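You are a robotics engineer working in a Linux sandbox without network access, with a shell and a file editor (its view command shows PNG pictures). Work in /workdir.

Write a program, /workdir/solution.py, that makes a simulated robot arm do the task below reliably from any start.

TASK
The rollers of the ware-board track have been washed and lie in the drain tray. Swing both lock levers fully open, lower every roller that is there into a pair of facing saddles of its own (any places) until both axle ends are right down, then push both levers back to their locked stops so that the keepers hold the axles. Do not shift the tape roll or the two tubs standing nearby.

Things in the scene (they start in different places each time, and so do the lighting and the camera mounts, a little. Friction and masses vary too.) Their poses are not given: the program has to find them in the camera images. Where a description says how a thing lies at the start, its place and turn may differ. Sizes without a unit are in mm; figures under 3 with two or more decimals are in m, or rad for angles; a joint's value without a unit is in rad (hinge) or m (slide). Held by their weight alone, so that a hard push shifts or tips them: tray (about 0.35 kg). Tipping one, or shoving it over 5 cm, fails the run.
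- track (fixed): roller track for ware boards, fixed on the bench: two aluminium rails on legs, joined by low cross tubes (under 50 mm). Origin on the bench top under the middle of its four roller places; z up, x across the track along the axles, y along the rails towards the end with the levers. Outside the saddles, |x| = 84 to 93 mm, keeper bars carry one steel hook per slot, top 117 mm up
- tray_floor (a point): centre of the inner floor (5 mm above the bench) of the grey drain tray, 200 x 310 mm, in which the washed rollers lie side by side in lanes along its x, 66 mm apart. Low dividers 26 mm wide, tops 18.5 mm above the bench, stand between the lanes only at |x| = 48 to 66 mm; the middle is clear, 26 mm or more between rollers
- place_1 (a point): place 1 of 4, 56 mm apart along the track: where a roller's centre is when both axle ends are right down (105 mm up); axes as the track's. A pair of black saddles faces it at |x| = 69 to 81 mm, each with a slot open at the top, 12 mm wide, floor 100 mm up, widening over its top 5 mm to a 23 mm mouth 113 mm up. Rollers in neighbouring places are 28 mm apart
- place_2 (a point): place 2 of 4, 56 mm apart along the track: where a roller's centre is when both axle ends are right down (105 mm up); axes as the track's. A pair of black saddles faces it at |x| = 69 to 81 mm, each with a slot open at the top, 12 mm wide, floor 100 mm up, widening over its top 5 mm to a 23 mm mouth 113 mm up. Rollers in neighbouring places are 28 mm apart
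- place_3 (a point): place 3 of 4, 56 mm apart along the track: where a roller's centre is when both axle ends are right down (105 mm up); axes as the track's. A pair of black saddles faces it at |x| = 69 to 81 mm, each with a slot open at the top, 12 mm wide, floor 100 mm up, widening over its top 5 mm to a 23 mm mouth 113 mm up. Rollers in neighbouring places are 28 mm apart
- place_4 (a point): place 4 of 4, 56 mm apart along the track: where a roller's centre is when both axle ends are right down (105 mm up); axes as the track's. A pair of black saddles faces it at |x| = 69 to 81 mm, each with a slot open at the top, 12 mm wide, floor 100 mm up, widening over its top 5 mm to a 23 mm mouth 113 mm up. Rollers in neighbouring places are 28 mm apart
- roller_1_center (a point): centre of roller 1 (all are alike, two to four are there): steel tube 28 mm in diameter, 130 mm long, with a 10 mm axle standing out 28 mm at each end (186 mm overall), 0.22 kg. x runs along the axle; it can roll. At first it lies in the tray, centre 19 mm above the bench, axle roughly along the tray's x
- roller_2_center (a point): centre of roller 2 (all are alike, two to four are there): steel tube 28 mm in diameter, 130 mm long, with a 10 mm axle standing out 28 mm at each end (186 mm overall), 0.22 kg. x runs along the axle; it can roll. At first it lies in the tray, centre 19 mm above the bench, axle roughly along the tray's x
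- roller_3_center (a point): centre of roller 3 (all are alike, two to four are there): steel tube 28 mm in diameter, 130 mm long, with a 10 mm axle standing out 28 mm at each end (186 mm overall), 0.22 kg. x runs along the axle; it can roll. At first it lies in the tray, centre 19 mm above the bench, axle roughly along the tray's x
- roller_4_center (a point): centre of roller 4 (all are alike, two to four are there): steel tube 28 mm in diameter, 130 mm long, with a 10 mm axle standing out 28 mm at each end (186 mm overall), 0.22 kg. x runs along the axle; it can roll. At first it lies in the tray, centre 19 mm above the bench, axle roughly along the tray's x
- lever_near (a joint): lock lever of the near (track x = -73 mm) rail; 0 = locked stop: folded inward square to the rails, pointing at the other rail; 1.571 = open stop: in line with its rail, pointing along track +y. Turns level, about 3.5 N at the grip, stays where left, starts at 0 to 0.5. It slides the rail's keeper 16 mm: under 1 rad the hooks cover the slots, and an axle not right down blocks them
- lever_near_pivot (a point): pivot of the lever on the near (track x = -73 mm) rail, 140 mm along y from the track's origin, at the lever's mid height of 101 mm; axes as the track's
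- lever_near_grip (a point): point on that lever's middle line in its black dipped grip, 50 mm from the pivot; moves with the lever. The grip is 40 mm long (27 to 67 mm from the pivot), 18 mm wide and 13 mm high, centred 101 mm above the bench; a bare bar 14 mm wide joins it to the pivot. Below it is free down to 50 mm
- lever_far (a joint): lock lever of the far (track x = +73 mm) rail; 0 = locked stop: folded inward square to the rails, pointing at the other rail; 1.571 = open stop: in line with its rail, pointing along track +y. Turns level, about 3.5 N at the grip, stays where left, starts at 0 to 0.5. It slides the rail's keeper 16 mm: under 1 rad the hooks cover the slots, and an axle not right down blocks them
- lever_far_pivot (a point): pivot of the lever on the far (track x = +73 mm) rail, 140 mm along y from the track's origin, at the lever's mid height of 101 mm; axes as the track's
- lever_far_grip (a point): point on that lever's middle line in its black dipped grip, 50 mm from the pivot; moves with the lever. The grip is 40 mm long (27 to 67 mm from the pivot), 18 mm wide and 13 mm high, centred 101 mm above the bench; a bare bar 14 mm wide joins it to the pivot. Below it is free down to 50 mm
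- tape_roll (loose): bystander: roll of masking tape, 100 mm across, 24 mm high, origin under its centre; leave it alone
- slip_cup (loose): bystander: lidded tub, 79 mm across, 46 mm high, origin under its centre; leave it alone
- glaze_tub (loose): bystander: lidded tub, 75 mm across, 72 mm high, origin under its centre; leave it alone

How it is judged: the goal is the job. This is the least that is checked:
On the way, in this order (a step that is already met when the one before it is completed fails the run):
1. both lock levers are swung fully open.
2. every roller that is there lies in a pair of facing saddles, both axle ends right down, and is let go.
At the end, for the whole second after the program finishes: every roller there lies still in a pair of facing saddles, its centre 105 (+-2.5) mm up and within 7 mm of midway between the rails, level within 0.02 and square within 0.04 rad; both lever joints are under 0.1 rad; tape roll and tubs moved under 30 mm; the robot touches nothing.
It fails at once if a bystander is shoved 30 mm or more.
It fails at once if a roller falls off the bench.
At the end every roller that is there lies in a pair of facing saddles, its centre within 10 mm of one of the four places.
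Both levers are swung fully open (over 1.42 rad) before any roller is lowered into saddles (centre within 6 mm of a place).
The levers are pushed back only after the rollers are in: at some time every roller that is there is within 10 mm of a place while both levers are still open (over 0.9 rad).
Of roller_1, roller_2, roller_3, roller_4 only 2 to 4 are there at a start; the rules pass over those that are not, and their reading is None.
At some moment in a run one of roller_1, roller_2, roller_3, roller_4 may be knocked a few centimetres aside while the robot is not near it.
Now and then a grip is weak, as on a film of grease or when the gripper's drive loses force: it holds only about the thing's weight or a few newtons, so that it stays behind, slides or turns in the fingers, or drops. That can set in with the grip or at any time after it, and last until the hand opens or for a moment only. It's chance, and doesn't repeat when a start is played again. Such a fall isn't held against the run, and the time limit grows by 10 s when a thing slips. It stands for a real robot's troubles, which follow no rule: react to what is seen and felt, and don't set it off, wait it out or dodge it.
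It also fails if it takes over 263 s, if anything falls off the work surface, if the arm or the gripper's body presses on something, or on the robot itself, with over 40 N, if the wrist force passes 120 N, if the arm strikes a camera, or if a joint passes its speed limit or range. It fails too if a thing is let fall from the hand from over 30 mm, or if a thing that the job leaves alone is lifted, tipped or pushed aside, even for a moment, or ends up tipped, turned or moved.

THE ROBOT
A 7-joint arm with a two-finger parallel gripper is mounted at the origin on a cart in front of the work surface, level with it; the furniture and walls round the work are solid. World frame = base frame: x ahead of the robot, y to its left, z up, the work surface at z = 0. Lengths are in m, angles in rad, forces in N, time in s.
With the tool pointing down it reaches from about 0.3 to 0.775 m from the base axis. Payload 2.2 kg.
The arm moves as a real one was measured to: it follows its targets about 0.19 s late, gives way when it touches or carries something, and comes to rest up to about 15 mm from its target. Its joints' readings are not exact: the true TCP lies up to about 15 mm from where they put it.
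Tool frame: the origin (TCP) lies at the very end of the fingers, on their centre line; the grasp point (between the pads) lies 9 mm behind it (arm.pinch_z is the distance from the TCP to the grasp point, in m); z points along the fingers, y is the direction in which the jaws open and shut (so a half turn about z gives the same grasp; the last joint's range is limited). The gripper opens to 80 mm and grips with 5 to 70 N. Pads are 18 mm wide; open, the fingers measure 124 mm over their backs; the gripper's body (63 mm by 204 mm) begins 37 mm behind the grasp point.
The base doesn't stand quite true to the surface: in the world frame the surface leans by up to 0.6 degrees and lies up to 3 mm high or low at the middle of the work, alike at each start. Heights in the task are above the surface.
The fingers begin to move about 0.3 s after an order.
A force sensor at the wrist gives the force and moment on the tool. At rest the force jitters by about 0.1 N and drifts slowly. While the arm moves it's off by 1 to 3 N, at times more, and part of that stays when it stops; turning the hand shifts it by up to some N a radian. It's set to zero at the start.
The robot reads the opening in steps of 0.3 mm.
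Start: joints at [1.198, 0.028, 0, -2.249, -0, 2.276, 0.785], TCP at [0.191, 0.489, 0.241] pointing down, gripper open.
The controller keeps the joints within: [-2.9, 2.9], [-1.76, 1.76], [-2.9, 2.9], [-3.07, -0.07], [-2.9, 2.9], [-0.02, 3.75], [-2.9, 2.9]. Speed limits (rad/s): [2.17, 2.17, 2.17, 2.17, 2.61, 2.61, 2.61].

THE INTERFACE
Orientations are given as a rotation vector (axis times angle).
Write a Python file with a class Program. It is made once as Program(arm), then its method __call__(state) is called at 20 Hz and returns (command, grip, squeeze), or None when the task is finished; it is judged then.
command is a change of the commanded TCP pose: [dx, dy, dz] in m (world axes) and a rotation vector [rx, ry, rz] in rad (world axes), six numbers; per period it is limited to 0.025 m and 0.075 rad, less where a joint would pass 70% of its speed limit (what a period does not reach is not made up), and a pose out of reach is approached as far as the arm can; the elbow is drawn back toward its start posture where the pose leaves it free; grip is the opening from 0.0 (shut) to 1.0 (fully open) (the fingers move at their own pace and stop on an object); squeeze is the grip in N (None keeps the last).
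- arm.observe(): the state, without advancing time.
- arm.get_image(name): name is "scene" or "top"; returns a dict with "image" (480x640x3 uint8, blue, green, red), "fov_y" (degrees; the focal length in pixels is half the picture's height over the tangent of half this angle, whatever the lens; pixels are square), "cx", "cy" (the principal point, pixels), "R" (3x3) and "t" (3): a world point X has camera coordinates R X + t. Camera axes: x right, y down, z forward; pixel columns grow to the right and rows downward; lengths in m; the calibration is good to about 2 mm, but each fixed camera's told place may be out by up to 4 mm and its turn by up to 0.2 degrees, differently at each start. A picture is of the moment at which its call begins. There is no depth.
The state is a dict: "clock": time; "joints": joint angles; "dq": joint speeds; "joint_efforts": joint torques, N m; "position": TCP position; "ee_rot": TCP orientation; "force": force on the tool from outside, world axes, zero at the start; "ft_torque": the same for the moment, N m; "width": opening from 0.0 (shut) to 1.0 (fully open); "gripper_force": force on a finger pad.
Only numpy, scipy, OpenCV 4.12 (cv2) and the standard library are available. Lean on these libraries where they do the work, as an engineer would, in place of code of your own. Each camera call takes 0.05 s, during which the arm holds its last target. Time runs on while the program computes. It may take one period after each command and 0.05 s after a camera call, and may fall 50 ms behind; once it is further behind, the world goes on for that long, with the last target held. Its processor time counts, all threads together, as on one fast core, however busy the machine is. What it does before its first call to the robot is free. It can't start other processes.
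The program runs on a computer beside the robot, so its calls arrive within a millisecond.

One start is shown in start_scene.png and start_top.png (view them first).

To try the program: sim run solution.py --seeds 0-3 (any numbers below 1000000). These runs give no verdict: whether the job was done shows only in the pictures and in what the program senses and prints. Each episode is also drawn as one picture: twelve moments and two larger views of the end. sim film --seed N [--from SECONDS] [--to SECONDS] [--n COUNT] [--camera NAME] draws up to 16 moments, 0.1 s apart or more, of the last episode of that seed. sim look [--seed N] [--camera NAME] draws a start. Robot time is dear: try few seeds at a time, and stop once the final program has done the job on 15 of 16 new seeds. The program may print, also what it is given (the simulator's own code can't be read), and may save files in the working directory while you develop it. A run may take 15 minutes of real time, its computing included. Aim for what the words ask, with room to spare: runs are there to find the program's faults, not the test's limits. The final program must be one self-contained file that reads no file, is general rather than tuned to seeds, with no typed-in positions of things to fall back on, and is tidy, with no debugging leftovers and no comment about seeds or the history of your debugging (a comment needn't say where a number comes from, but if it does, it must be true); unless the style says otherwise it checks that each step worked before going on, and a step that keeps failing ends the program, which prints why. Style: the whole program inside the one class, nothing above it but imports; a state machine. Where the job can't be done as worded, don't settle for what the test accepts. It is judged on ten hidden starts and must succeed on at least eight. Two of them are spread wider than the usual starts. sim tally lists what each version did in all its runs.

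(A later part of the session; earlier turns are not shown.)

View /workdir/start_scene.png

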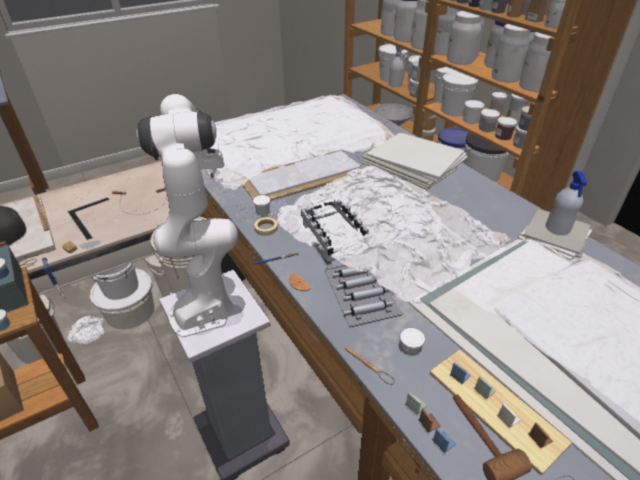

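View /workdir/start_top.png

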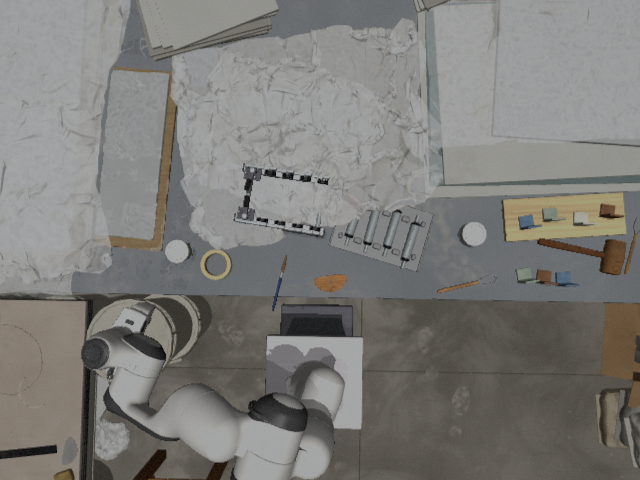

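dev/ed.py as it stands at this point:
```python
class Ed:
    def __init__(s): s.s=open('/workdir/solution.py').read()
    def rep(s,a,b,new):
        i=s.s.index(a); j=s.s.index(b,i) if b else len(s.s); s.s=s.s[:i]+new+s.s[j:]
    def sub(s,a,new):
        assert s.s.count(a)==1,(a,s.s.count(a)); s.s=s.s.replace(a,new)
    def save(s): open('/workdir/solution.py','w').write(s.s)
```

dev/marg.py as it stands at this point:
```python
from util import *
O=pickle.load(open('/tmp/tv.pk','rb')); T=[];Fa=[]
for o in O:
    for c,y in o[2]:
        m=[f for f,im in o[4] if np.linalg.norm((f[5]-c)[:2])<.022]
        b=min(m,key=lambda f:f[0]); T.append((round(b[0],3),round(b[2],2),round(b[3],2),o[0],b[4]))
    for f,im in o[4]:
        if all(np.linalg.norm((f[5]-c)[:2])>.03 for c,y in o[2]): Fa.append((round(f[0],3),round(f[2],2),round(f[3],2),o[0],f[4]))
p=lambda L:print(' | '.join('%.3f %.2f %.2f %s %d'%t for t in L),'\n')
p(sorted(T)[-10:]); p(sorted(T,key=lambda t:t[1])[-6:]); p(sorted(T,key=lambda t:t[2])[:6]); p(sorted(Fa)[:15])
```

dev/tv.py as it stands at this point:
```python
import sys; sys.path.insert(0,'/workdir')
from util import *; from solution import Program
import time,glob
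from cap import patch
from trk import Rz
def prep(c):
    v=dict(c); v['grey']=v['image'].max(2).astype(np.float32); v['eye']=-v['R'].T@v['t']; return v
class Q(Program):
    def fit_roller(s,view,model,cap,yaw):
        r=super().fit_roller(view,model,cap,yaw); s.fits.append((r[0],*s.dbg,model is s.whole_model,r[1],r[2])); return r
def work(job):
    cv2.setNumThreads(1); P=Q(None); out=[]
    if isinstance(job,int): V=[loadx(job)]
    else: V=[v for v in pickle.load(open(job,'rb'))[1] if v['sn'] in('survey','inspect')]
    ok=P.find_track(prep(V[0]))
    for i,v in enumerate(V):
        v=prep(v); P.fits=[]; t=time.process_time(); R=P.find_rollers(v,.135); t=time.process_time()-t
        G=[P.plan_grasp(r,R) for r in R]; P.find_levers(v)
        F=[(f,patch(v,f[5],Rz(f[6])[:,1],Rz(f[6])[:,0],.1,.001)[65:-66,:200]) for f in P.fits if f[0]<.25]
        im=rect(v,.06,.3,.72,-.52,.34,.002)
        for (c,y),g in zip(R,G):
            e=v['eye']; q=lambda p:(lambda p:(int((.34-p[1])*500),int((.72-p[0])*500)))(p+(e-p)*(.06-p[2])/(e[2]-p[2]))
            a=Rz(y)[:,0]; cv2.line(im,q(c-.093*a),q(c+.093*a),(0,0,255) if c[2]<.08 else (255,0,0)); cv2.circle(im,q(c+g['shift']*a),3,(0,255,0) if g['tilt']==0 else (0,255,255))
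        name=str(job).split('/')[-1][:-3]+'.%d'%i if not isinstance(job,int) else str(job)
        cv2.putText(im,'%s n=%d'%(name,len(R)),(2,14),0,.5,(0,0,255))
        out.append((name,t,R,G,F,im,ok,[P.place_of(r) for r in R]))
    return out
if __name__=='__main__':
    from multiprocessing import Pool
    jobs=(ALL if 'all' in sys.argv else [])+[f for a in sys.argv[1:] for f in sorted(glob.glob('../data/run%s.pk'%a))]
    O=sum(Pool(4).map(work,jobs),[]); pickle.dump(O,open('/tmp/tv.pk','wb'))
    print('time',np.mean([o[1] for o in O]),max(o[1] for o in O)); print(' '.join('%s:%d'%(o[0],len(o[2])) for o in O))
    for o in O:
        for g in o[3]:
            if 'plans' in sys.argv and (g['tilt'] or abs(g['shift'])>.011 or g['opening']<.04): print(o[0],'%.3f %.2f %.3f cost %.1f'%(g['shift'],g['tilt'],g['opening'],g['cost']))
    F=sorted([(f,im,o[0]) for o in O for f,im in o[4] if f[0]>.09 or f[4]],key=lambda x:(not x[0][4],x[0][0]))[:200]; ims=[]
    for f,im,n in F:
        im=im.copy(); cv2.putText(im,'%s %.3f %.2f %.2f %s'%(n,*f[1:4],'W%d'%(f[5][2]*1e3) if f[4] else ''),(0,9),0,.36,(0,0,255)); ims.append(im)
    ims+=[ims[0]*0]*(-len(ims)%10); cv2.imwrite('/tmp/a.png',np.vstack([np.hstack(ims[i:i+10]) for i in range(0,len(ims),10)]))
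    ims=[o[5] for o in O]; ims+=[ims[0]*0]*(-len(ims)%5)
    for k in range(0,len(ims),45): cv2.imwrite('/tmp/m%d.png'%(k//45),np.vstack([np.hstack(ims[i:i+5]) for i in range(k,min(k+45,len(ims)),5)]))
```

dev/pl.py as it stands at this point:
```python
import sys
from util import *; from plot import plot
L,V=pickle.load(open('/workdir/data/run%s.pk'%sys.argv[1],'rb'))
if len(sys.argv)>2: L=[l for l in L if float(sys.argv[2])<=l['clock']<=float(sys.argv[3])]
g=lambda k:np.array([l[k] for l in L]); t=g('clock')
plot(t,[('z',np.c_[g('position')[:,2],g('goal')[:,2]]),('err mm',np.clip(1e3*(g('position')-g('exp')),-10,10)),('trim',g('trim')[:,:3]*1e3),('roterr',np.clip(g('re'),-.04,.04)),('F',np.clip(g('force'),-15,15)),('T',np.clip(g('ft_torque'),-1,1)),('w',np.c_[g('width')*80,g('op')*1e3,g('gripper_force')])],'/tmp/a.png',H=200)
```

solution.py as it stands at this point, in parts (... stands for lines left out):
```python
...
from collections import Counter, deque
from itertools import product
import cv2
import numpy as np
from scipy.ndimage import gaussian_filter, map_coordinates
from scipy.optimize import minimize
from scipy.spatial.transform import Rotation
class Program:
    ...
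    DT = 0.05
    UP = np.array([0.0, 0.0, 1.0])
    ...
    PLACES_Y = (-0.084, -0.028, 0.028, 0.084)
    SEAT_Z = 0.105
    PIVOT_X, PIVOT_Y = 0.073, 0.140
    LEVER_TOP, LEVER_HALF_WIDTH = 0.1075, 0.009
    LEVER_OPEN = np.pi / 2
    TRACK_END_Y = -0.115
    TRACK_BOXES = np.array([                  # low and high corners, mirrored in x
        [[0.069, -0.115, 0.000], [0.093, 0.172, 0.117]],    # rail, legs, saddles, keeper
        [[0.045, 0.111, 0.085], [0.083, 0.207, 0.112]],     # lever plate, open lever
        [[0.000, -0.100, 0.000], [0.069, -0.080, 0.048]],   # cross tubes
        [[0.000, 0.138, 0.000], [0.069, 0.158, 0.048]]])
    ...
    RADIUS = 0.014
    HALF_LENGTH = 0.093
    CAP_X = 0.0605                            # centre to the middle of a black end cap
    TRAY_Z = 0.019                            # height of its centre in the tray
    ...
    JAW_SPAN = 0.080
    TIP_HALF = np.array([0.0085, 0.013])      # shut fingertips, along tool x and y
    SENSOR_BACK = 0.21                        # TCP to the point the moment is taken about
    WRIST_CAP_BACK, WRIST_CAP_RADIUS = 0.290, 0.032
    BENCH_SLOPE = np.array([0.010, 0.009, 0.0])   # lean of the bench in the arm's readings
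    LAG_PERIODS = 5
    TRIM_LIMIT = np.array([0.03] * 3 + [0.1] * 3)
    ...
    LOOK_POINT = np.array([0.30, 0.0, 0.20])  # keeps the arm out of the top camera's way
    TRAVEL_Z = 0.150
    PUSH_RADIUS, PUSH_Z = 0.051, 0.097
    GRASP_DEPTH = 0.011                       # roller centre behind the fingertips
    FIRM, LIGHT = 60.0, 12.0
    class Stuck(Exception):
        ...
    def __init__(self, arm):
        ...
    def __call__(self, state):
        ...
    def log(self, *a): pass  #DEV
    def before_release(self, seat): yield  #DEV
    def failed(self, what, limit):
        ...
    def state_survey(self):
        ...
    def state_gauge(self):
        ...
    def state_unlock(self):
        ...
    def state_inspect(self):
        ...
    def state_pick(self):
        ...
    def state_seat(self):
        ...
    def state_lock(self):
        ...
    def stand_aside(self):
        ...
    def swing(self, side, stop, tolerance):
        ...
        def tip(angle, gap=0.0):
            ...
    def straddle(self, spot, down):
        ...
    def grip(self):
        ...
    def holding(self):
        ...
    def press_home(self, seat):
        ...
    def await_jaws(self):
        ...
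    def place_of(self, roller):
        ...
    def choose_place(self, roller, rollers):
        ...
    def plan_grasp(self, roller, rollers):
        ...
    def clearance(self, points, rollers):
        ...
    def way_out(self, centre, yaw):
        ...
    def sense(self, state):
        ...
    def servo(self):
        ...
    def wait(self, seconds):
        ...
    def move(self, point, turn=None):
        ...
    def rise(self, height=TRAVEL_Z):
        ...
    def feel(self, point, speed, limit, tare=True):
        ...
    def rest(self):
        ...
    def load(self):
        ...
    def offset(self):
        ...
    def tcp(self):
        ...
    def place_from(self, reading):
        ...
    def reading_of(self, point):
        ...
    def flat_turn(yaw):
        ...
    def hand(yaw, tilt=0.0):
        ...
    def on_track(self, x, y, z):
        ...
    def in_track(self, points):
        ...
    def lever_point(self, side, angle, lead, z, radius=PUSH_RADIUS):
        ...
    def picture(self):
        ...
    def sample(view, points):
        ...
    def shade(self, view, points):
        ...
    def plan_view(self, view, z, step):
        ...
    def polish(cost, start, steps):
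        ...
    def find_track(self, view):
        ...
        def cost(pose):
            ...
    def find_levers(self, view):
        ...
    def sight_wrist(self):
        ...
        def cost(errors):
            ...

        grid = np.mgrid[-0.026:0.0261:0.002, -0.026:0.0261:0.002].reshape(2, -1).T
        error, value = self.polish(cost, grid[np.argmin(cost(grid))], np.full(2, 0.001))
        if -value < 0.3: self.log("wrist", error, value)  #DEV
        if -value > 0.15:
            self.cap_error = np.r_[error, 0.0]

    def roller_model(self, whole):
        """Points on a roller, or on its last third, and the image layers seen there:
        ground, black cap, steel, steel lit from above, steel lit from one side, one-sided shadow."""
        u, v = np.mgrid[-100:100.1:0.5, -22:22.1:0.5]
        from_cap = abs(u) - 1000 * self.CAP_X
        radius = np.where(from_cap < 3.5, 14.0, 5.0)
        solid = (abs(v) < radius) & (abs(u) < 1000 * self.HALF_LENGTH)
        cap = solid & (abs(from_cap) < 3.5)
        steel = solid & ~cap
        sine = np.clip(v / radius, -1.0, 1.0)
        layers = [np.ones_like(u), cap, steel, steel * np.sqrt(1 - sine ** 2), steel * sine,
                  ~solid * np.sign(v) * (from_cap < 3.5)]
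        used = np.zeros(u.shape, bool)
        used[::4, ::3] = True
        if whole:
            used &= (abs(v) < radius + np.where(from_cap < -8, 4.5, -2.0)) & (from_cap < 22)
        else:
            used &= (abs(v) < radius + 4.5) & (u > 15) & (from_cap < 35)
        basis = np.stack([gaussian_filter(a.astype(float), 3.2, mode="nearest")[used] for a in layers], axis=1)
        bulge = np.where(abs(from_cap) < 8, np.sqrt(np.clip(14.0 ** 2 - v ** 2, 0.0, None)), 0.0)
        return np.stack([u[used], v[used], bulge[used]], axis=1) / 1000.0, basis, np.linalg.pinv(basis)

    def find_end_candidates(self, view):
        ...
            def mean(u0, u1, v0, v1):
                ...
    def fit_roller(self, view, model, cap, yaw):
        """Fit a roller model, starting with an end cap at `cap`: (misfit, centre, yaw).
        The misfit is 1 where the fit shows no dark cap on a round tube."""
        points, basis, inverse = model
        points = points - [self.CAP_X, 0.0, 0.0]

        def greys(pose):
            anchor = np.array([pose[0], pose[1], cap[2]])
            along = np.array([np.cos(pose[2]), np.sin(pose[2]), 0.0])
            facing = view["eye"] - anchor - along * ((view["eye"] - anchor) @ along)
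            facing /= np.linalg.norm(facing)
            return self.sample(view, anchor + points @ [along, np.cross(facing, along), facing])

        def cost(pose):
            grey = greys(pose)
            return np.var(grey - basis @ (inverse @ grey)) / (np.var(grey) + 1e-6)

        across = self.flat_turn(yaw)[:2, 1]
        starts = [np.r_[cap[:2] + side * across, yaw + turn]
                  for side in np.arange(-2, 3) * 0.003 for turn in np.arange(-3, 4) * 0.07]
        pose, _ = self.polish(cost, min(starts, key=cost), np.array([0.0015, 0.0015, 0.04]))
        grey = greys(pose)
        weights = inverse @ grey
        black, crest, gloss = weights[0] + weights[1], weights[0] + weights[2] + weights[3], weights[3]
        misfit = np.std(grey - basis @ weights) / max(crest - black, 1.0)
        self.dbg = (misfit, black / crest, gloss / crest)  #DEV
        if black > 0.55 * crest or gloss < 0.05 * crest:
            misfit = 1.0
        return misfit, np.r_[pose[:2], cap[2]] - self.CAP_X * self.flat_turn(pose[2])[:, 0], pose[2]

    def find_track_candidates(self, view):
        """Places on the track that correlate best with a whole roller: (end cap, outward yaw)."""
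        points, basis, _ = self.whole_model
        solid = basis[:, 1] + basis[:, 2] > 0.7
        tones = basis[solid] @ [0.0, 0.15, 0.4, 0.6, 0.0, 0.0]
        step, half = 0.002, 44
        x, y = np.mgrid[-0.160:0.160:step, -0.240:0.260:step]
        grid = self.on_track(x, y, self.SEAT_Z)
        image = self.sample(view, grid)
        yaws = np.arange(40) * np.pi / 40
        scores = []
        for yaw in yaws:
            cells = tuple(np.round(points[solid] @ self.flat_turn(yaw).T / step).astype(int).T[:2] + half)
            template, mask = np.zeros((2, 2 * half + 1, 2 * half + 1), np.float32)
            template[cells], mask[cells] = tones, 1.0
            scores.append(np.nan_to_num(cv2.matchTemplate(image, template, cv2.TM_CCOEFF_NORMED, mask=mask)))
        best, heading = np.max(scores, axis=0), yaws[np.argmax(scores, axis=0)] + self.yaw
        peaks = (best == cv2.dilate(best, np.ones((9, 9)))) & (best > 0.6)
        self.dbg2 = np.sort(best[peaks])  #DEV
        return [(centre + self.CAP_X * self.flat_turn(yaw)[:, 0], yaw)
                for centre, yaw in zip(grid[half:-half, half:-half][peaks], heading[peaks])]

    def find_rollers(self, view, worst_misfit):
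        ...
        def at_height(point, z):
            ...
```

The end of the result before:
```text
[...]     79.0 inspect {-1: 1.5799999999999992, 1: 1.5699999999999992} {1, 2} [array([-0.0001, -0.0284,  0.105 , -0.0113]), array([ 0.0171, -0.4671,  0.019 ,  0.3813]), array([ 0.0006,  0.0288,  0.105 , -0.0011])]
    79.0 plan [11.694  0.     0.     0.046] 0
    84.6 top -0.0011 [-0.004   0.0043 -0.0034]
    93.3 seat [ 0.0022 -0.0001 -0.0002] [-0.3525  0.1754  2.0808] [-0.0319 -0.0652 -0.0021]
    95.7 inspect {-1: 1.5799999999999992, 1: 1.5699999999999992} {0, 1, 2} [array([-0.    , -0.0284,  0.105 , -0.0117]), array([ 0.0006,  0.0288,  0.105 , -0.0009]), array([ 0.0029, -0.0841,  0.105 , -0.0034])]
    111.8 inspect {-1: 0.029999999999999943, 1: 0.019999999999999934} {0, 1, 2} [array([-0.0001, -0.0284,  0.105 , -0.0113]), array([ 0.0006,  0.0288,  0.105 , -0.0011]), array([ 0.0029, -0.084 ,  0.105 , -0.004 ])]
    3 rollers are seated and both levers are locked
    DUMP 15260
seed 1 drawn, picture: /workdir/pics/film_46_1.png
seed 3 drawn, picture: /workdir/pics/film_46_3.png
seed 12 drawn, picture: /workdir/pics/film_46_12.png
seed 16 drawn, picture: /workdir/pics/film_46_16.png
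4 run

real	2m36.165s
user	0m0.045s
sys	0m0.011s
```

```bash
cd /workdir/dev; cat > v4.py <<'E'
from tv import *
def show(s,idx):
    L,V=pickle.load(open('../data/run%s.pk'%s,'rb')); P=Q(None); P.find_track(prep(V[0])); V=[prep(v) for v in V if v['sn']=='inspect']; ims=[]
    for i in idx:
        v=V[i]; P.fits=[]; P.find_rollers(v,.135); print(s,i,P.dbg2.round(2))
        for f in P.fits:
            if f[4] and f[1]<.3: print('   ',np.round(f[1:4],3),P.in_track(f[5]).round(3),round(f[6]-P.yaw,2))
        ims.append(patch(v,P.on_track(0,-.03,.105),-P.axes[:,0],-P.axes[:,1],.2,.0008)[70:430,:500])
    return ims
if __name__=='__main__':
    ims=show(3,[1,2,3,4])+show(12,[3,6])+show(1,[1,3])
    cv2.imwrite('/tmp/a.png',np.vstack([np.hstack(ims[:4]),np.hstack(ims[4:])]))
E
python3 v4.py
```

View /tmp/a.png

```text
3 1 [0.63 0.65 0.83]
    [0.192 0.205 0.321] [-0.013  0.022  0.105] 2.97
    [0.17  0.277 0.31 ] [-0.006  0.027  0.019] 2.97
    [0.2   0.243 0.06 ] [-0.013  0.164  0.105] 2.89
    [ 0.198  0.228 -0.005] [0.008 0.167 0.105] 0.25
    [ 0.263  0.454 -0.096] [0.016 0.19  0.019] 0.14
3 2 [0.63 0.65 0.69 0.83]
    [0.193 0.194 0.409] [-0.013  0.018  0.105] 2.9
    [0.181 0.287 0.345] [-0.006  0.023  0.019] 2.92
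    [0.203 0.243 0.061] [-0.013  0.163  0.105] 2.88
    [ 0.199  0.24  -0.033] [0.008 0.168 0.105] 0.25
    [ 0.262  0.462 -0.091] [0.016 0.19  0.019] 0.14
    [ 0.193  0.635 -0.052] [0.028 0.076 0.105] 1.61
    [ 0.223  0.627 -0.115] [0.027 0.088 0.019] 1.37
3 3 [0.64 0.65 0.69 0.84]
    [0.186 0.182 0.35 ] [-0.012  0.017  0.105] 2.88
    [0.17  0.273 0.321] [-0.005  0.022  0.019] 2.89
    [0.205 0.246 0.07 ] [-0.013  0.163  0.105] 2.88
    [0.196 0.229 0.001] [0.008 0.167 0.105] 0.24
    [ 0.26   0.453 -0.099] [0.016 0.19  0.019] 0.14
    [ 0.215  0.643 -0.013] [0.023 0.076 0.105] 1.51
    [ 0.246  0.694 -0.06 ] [0.028 0.086 0.019] 1.43
3 4 [0.63 0.65 0.88]
    [0.2   0.242 0.051] [-0.013  0.164  0.105] 2.89
    [0.174 0.203 0.46 ] [-0.003  0.032  0.105] -0.02
    [ 0.198  0.231 -0.003] [0.008 0.167 0.105] 0.25
    [ 0.263  0.457 -0.097] [0.016 0.19  0.019] 0.13
12 3 [0.6  0.6  0.61 0.61 0.61 0.62 0.63 0.9 ]
    [0.077 0.08  0.665] [0.003 0.086 0.105] -0.0
    [ 0.244  0.384 -0.442] [0.011 0.091 0.019] 0.12
    [0.266 0.602 0.367] [0.005 0.063 0.105] 0.01
    [0.265 0.724 0.029] [0.013 0.073 0.019] 0.01
    [ 0.197  0.296 -0.116] [0.008 0.106 0.105] 2.84
    [ 0.176  0.38  -0.071] [0.01  0.042 0.105] -0.15
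    [ 0.181  0.366 -0.045] [0.017 0.032 0.019] 0.1
    [ 0.173  0.375 -0.067] [0.011 0.045 0.105] 2.95
    [0.266 0.724 0.009] [0.013 0.072 0.019] 3.15
    [ 0.205  0.805 -0.049] [0.034 0.013 0.105] 1.74
    [ 0.203  0.809 -0.032] [0.042 0.027 0.019] 1.76
    [ 0.206  0.805 -0.049] [0.034 0.013 0.105] 1.75
    [ 0.203  0.809 -0.032] [0.042 0.027 0.019] 1.76
12 6 [0.6  0.61 0.9  0.9  0.91]
    [0.092 0.126 0.792] [-0.004 -0.058  0.105] 3.08
    [0.218 0.466 0.687] [ 0.001 -0.052  0.019] 3.08
    [0.076 0.097 0.812] [0.004 0.029 0.105] -0.01
    [ 0.25   0.489 -0.475] [0.012 0.054 0.019] -0.13
    [0.077 0.089 0.664] [0.003 0.086 0.105] -0.0
    [ 0.239  0.395 -0.397] [0.011 0.09  0.019] 0.13
    [0.269 0.601 0.351] [0.005 0.063 0.105] 0.01
    [0.231 0.63  0.37 ] [0.013 0.078 0.019] 0.0
    [ 0.197  0.303 -0.123] [0.008 0.106 0.105] 2.85
1 1 []
1 3 [0.61 0.62 0.68 0.9  0.91]
    [ 0.202  0.502 -0.07 ] [-0.05  -0.015  0.105] 1.58
    [ 0.197  0.499 -0.017] [-0.041 -0.015  0.105] 1.52
    [ 0.296  0.633 -0.032] [-0.043 -0.013  0.019] 1.53
    [ 0.2    0.503 -0.019] [-0.019 -0.016  0.105] 1.6
    [ 0.295  0.636 -0.031] [-0.016 -0.014  0.019] 1.58
    [0.12  0.135 0.563] [-0.013  0.027  0.105] -0.01
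    [0.205 0.389 0.511] [-0.008  0.033  0.019] -0.03
    [0.111 0.086 0.556] [0.004 0.084 0.105] -0.01
    [ 0.264  0.304 -0.678] [0.014 0.104 0.019] -0.15
```

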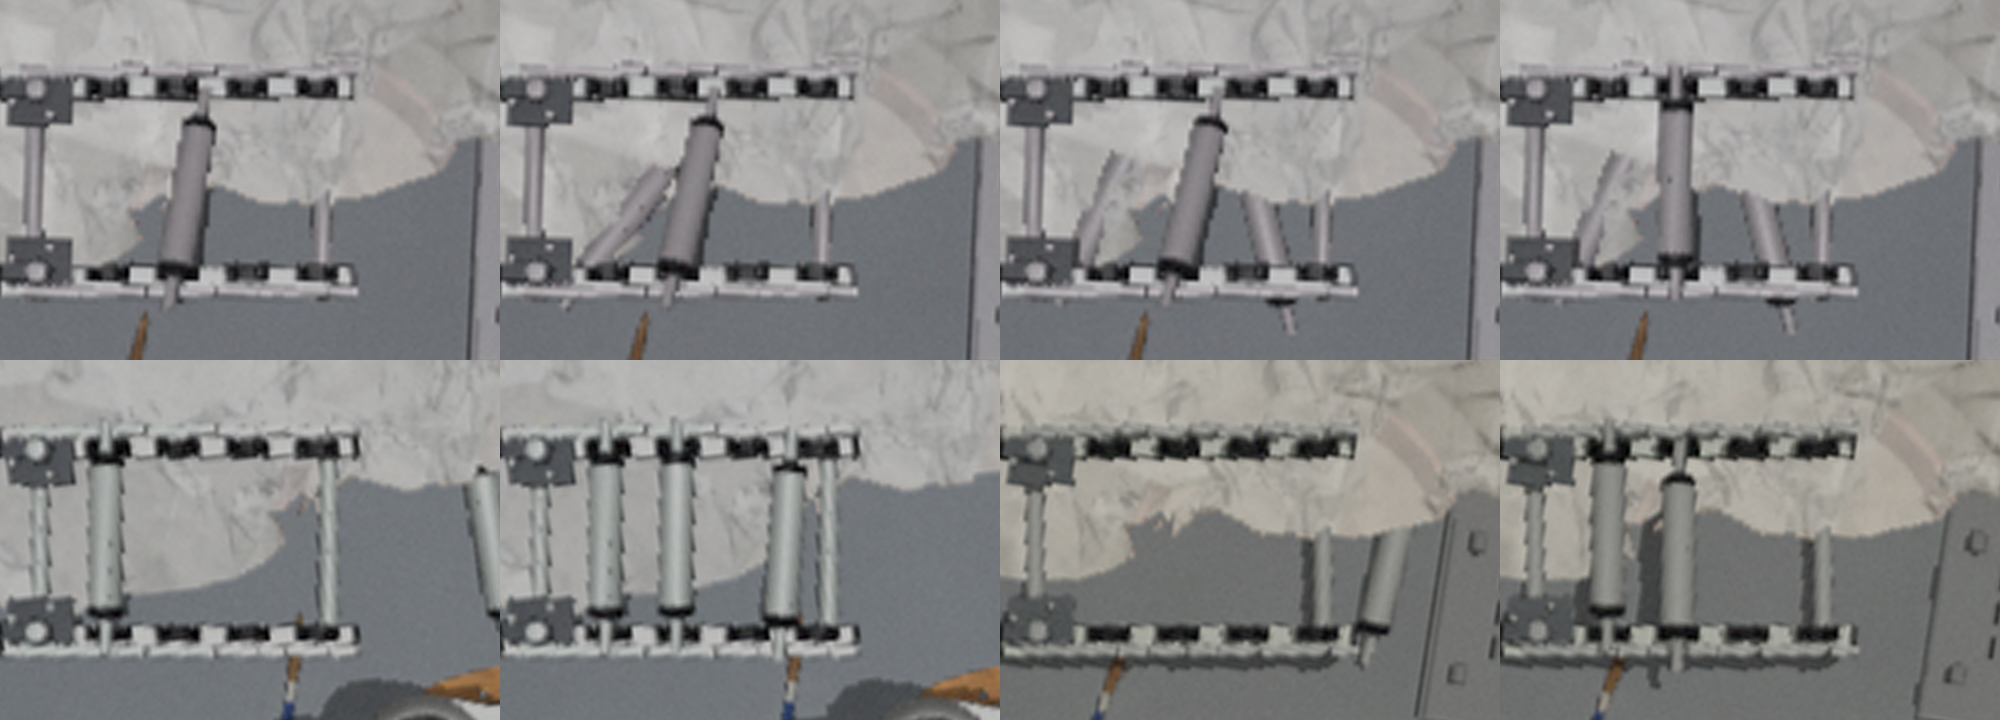

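```bash
cd /workdir/dev; python3 - <<'E'
from ed import Ed
e=Ed()
e.rep('    def roller_model','        u, v = np.mgrid[-100','''    def roller_model(self, whole):
        """Points on a roller, or on its last third, and the image layers seen there: black cap,
        steel, steel lit from above, steel lit from one side, and patches of ground on either side."""
''')
e.rep('        layers = [np.ones_like','        basis = ','''        layers = [cap, steel, steel * np.sqrt(1 - sine ** 2), steel * sine]
        used = np.zeros(u.shape, bool)
        used[::4, ::3] = True
        if whole:
            used &= (abs(v) < radius + np.where(from_cap < -8, 4.5, -2.0)) & (from_cap < 22)
            knots = np.linspace(-50, 50, 7)
        else:
            used &= (abs(v) < radius + 4.5) & (u > 15) & (from_cap < 35)
            knots = np.array([25, 80])
        layers += [np.interp(u, knots, patch) * (~solid & side)
                   for patch in np.eye(len(knots)) for side in (v < 0, v >= 0)]
''')
e.sub('black, crest, gloss = weights[0] + weights[1], weights[0] + weights[2] + weights[3], weights[3]','black, crest, gloss = weights[0], weights[1] + weights[2], weights[2]')
e.sub('''        solid = basis[:, 1] + basis[:, 2] > 0.7
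        tones = basis[solid] @ [0.0, 0.15, 0.4, 0.6, 0.0, 0.0]''','''        solid = basis[:, 0] + basis[:, 1] > 0.7
        tones = basis[solid, :3] @ [0.15, 0.4, 0.6]''')
e.save()
E
sed -i 's/if f\[0\]>.09 or f\[4\]/if f[0]>.1/' tv.py
OMP_NUM_THREADS=1 python3 tv.py all '*' | cut -c1-3000; python3 marg.py
```

View /tmp/a.png

```text
time 0.43214444875 0.6663707890000019
0:3 1:4 2:4 3:3 4:3 5:4 6:3 7:3 8:2 9:4 10:2 11:3 12:4 13:4 14:2 15:4 16:3 17:4 18:2 19:3 20:2 21:4 22:4 23:2 100:4 101:4 102:3 103:3 104:3 105:2 106:2 107:3 108:4 109:2 110:3 111:4 112:2 113:2 114:2 115:3 116:2 117:4 118:3 119:4 120:3 121:3 122:4 123:2 124:3 125:2 126:4 127:4 128:4 129:4 130:2 131:3 132:3 133:4 134:5 135:3 136:2 137:4 138:4 139:4 140:3 141:2 142:4 143:3 144:4 145:3 146:2 147:3 148:3 149:4 150:4 151:2 152:4 153:3 154:4 155:3 156:4 157:4 158:2 159:3 160:2 161:4 162:2 163:4 164:4 165:3 166:4 167:4 168:3 169:3 170:2 171:2 172:2 173:2 174:3 175:2 176:3 177:3 178:3 179:3 run0.0:3 run0.1:3 run0.2:3 run0.3:3 run0.4:3 run0.5:3 run0.6:3 run1.0:4 run1.1:4 run1.2:4 run1.3:4 run1.4:4 run1.5:4 run1.6:4 run1.7:4 run1.8:4 run1.9:4 run10.0:2 run101.0:4 run101.1:4 run101.2:4 run101.3:4 run101.4:4 run101.5:4 run101.6:4 run12.0:4 run12.1:4 run12.2:4 run12.3:4 run12.4:4 run12.5:4 run12.6:4 run12.7:4 run12.8:4 run12.9:4 run12.10:4 run15.0:4 run15.1:4 run15.2:4 run15.3:4 run15.4:4 run15.5:4 run15.6:4 run157.0:4 run157.1:4 run157.2:4 run157.3:4 run157.4:4 run157.5:4 run157.6:4 run16.0:3 run16.1:3 run16.2:3 run16.3:3 run16.4:3 run16.5:3 run16.6:3 run16.7:3 run16.8:3 run175.0:2 run175.1:2 run175.2:2 run175.3:2 run175.4:2 run3.0:3 run3.1:3 run3.2:3 run3.3:2 run3.4:1 run3.5:1 run3.6:1 run3.7:1 run5.0:4 run5.1:4 run5.2:4 run5.3:4 run5.4:4 run5.5:4 run5.6:4 run5.7:4 run8.0:2 run8.1:2 run8.2:2 run8.3:2 run8.4:2 run9.0:4 run9.1:4 run9.2:4 run9.3:4 run9.4:4 run9.5:4 run9.6:4
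0.097 0.26 0.66 run15.0 0 | 0.098 0.26 0.65 15 0 | 0.098 0.26 0.66 run15.1 0 | 0.102 0.35 0.08 20 0 | 0.104 0.19 0.61 153 0 | 0.104 0.26 0.44 run3.4 1 | 0.104 0.26 0.48 run3.2 1 | 0.106 0.26 0.64 146 0 | 0.107 0.26 0.47 run3.3 1 | 0.130 0.11 0.54 134 0 

0.078 0.34 0.61 134 0 | 0.102 0.35 0.08 20 0 | 0.075 0.35 0.65 116 0 | 0.079 0.35 0.47 138 0 | 0.074 0.36 0.43 138 0 | 0.084 0.45 0.48 173 0 

0.102 0.35 0.08 20 0 | 0.089 0.21 0.25 20 0 | 0.083 0.12 0.31 177 0 | 0.069 0.15 0.32 177 0 | 0.078 0.12 0.33 168 0 | 0.087 0.05 0.34 168 0 

0.148 0.30 0.49 153 0 | 0.149 0.55 0.12 run157.6 0 | 0.152 0.49 0.16 146 0 | 0.158 0.38 1.31 run12.2 0 | 0.159 0.46 0.05 21 0 | 0.159 0.53 0.30 11 0 | 0.162 0.49 0.10 run3.0 0 | 0.163 0.16 0.71 run101.4 0 | 0.163 0.48 0.06 run3.1 0 | 0.165 0.39 1.30 run12.4 0 | 0.167 0.55 0.12 163 0 | 0.169 0.43 0.12 179 0 | 0.175 0.11 0.68 11 0 | 0.178 0.41 0.40 20 0 | 0.179 0.46 0.34 20 0
```

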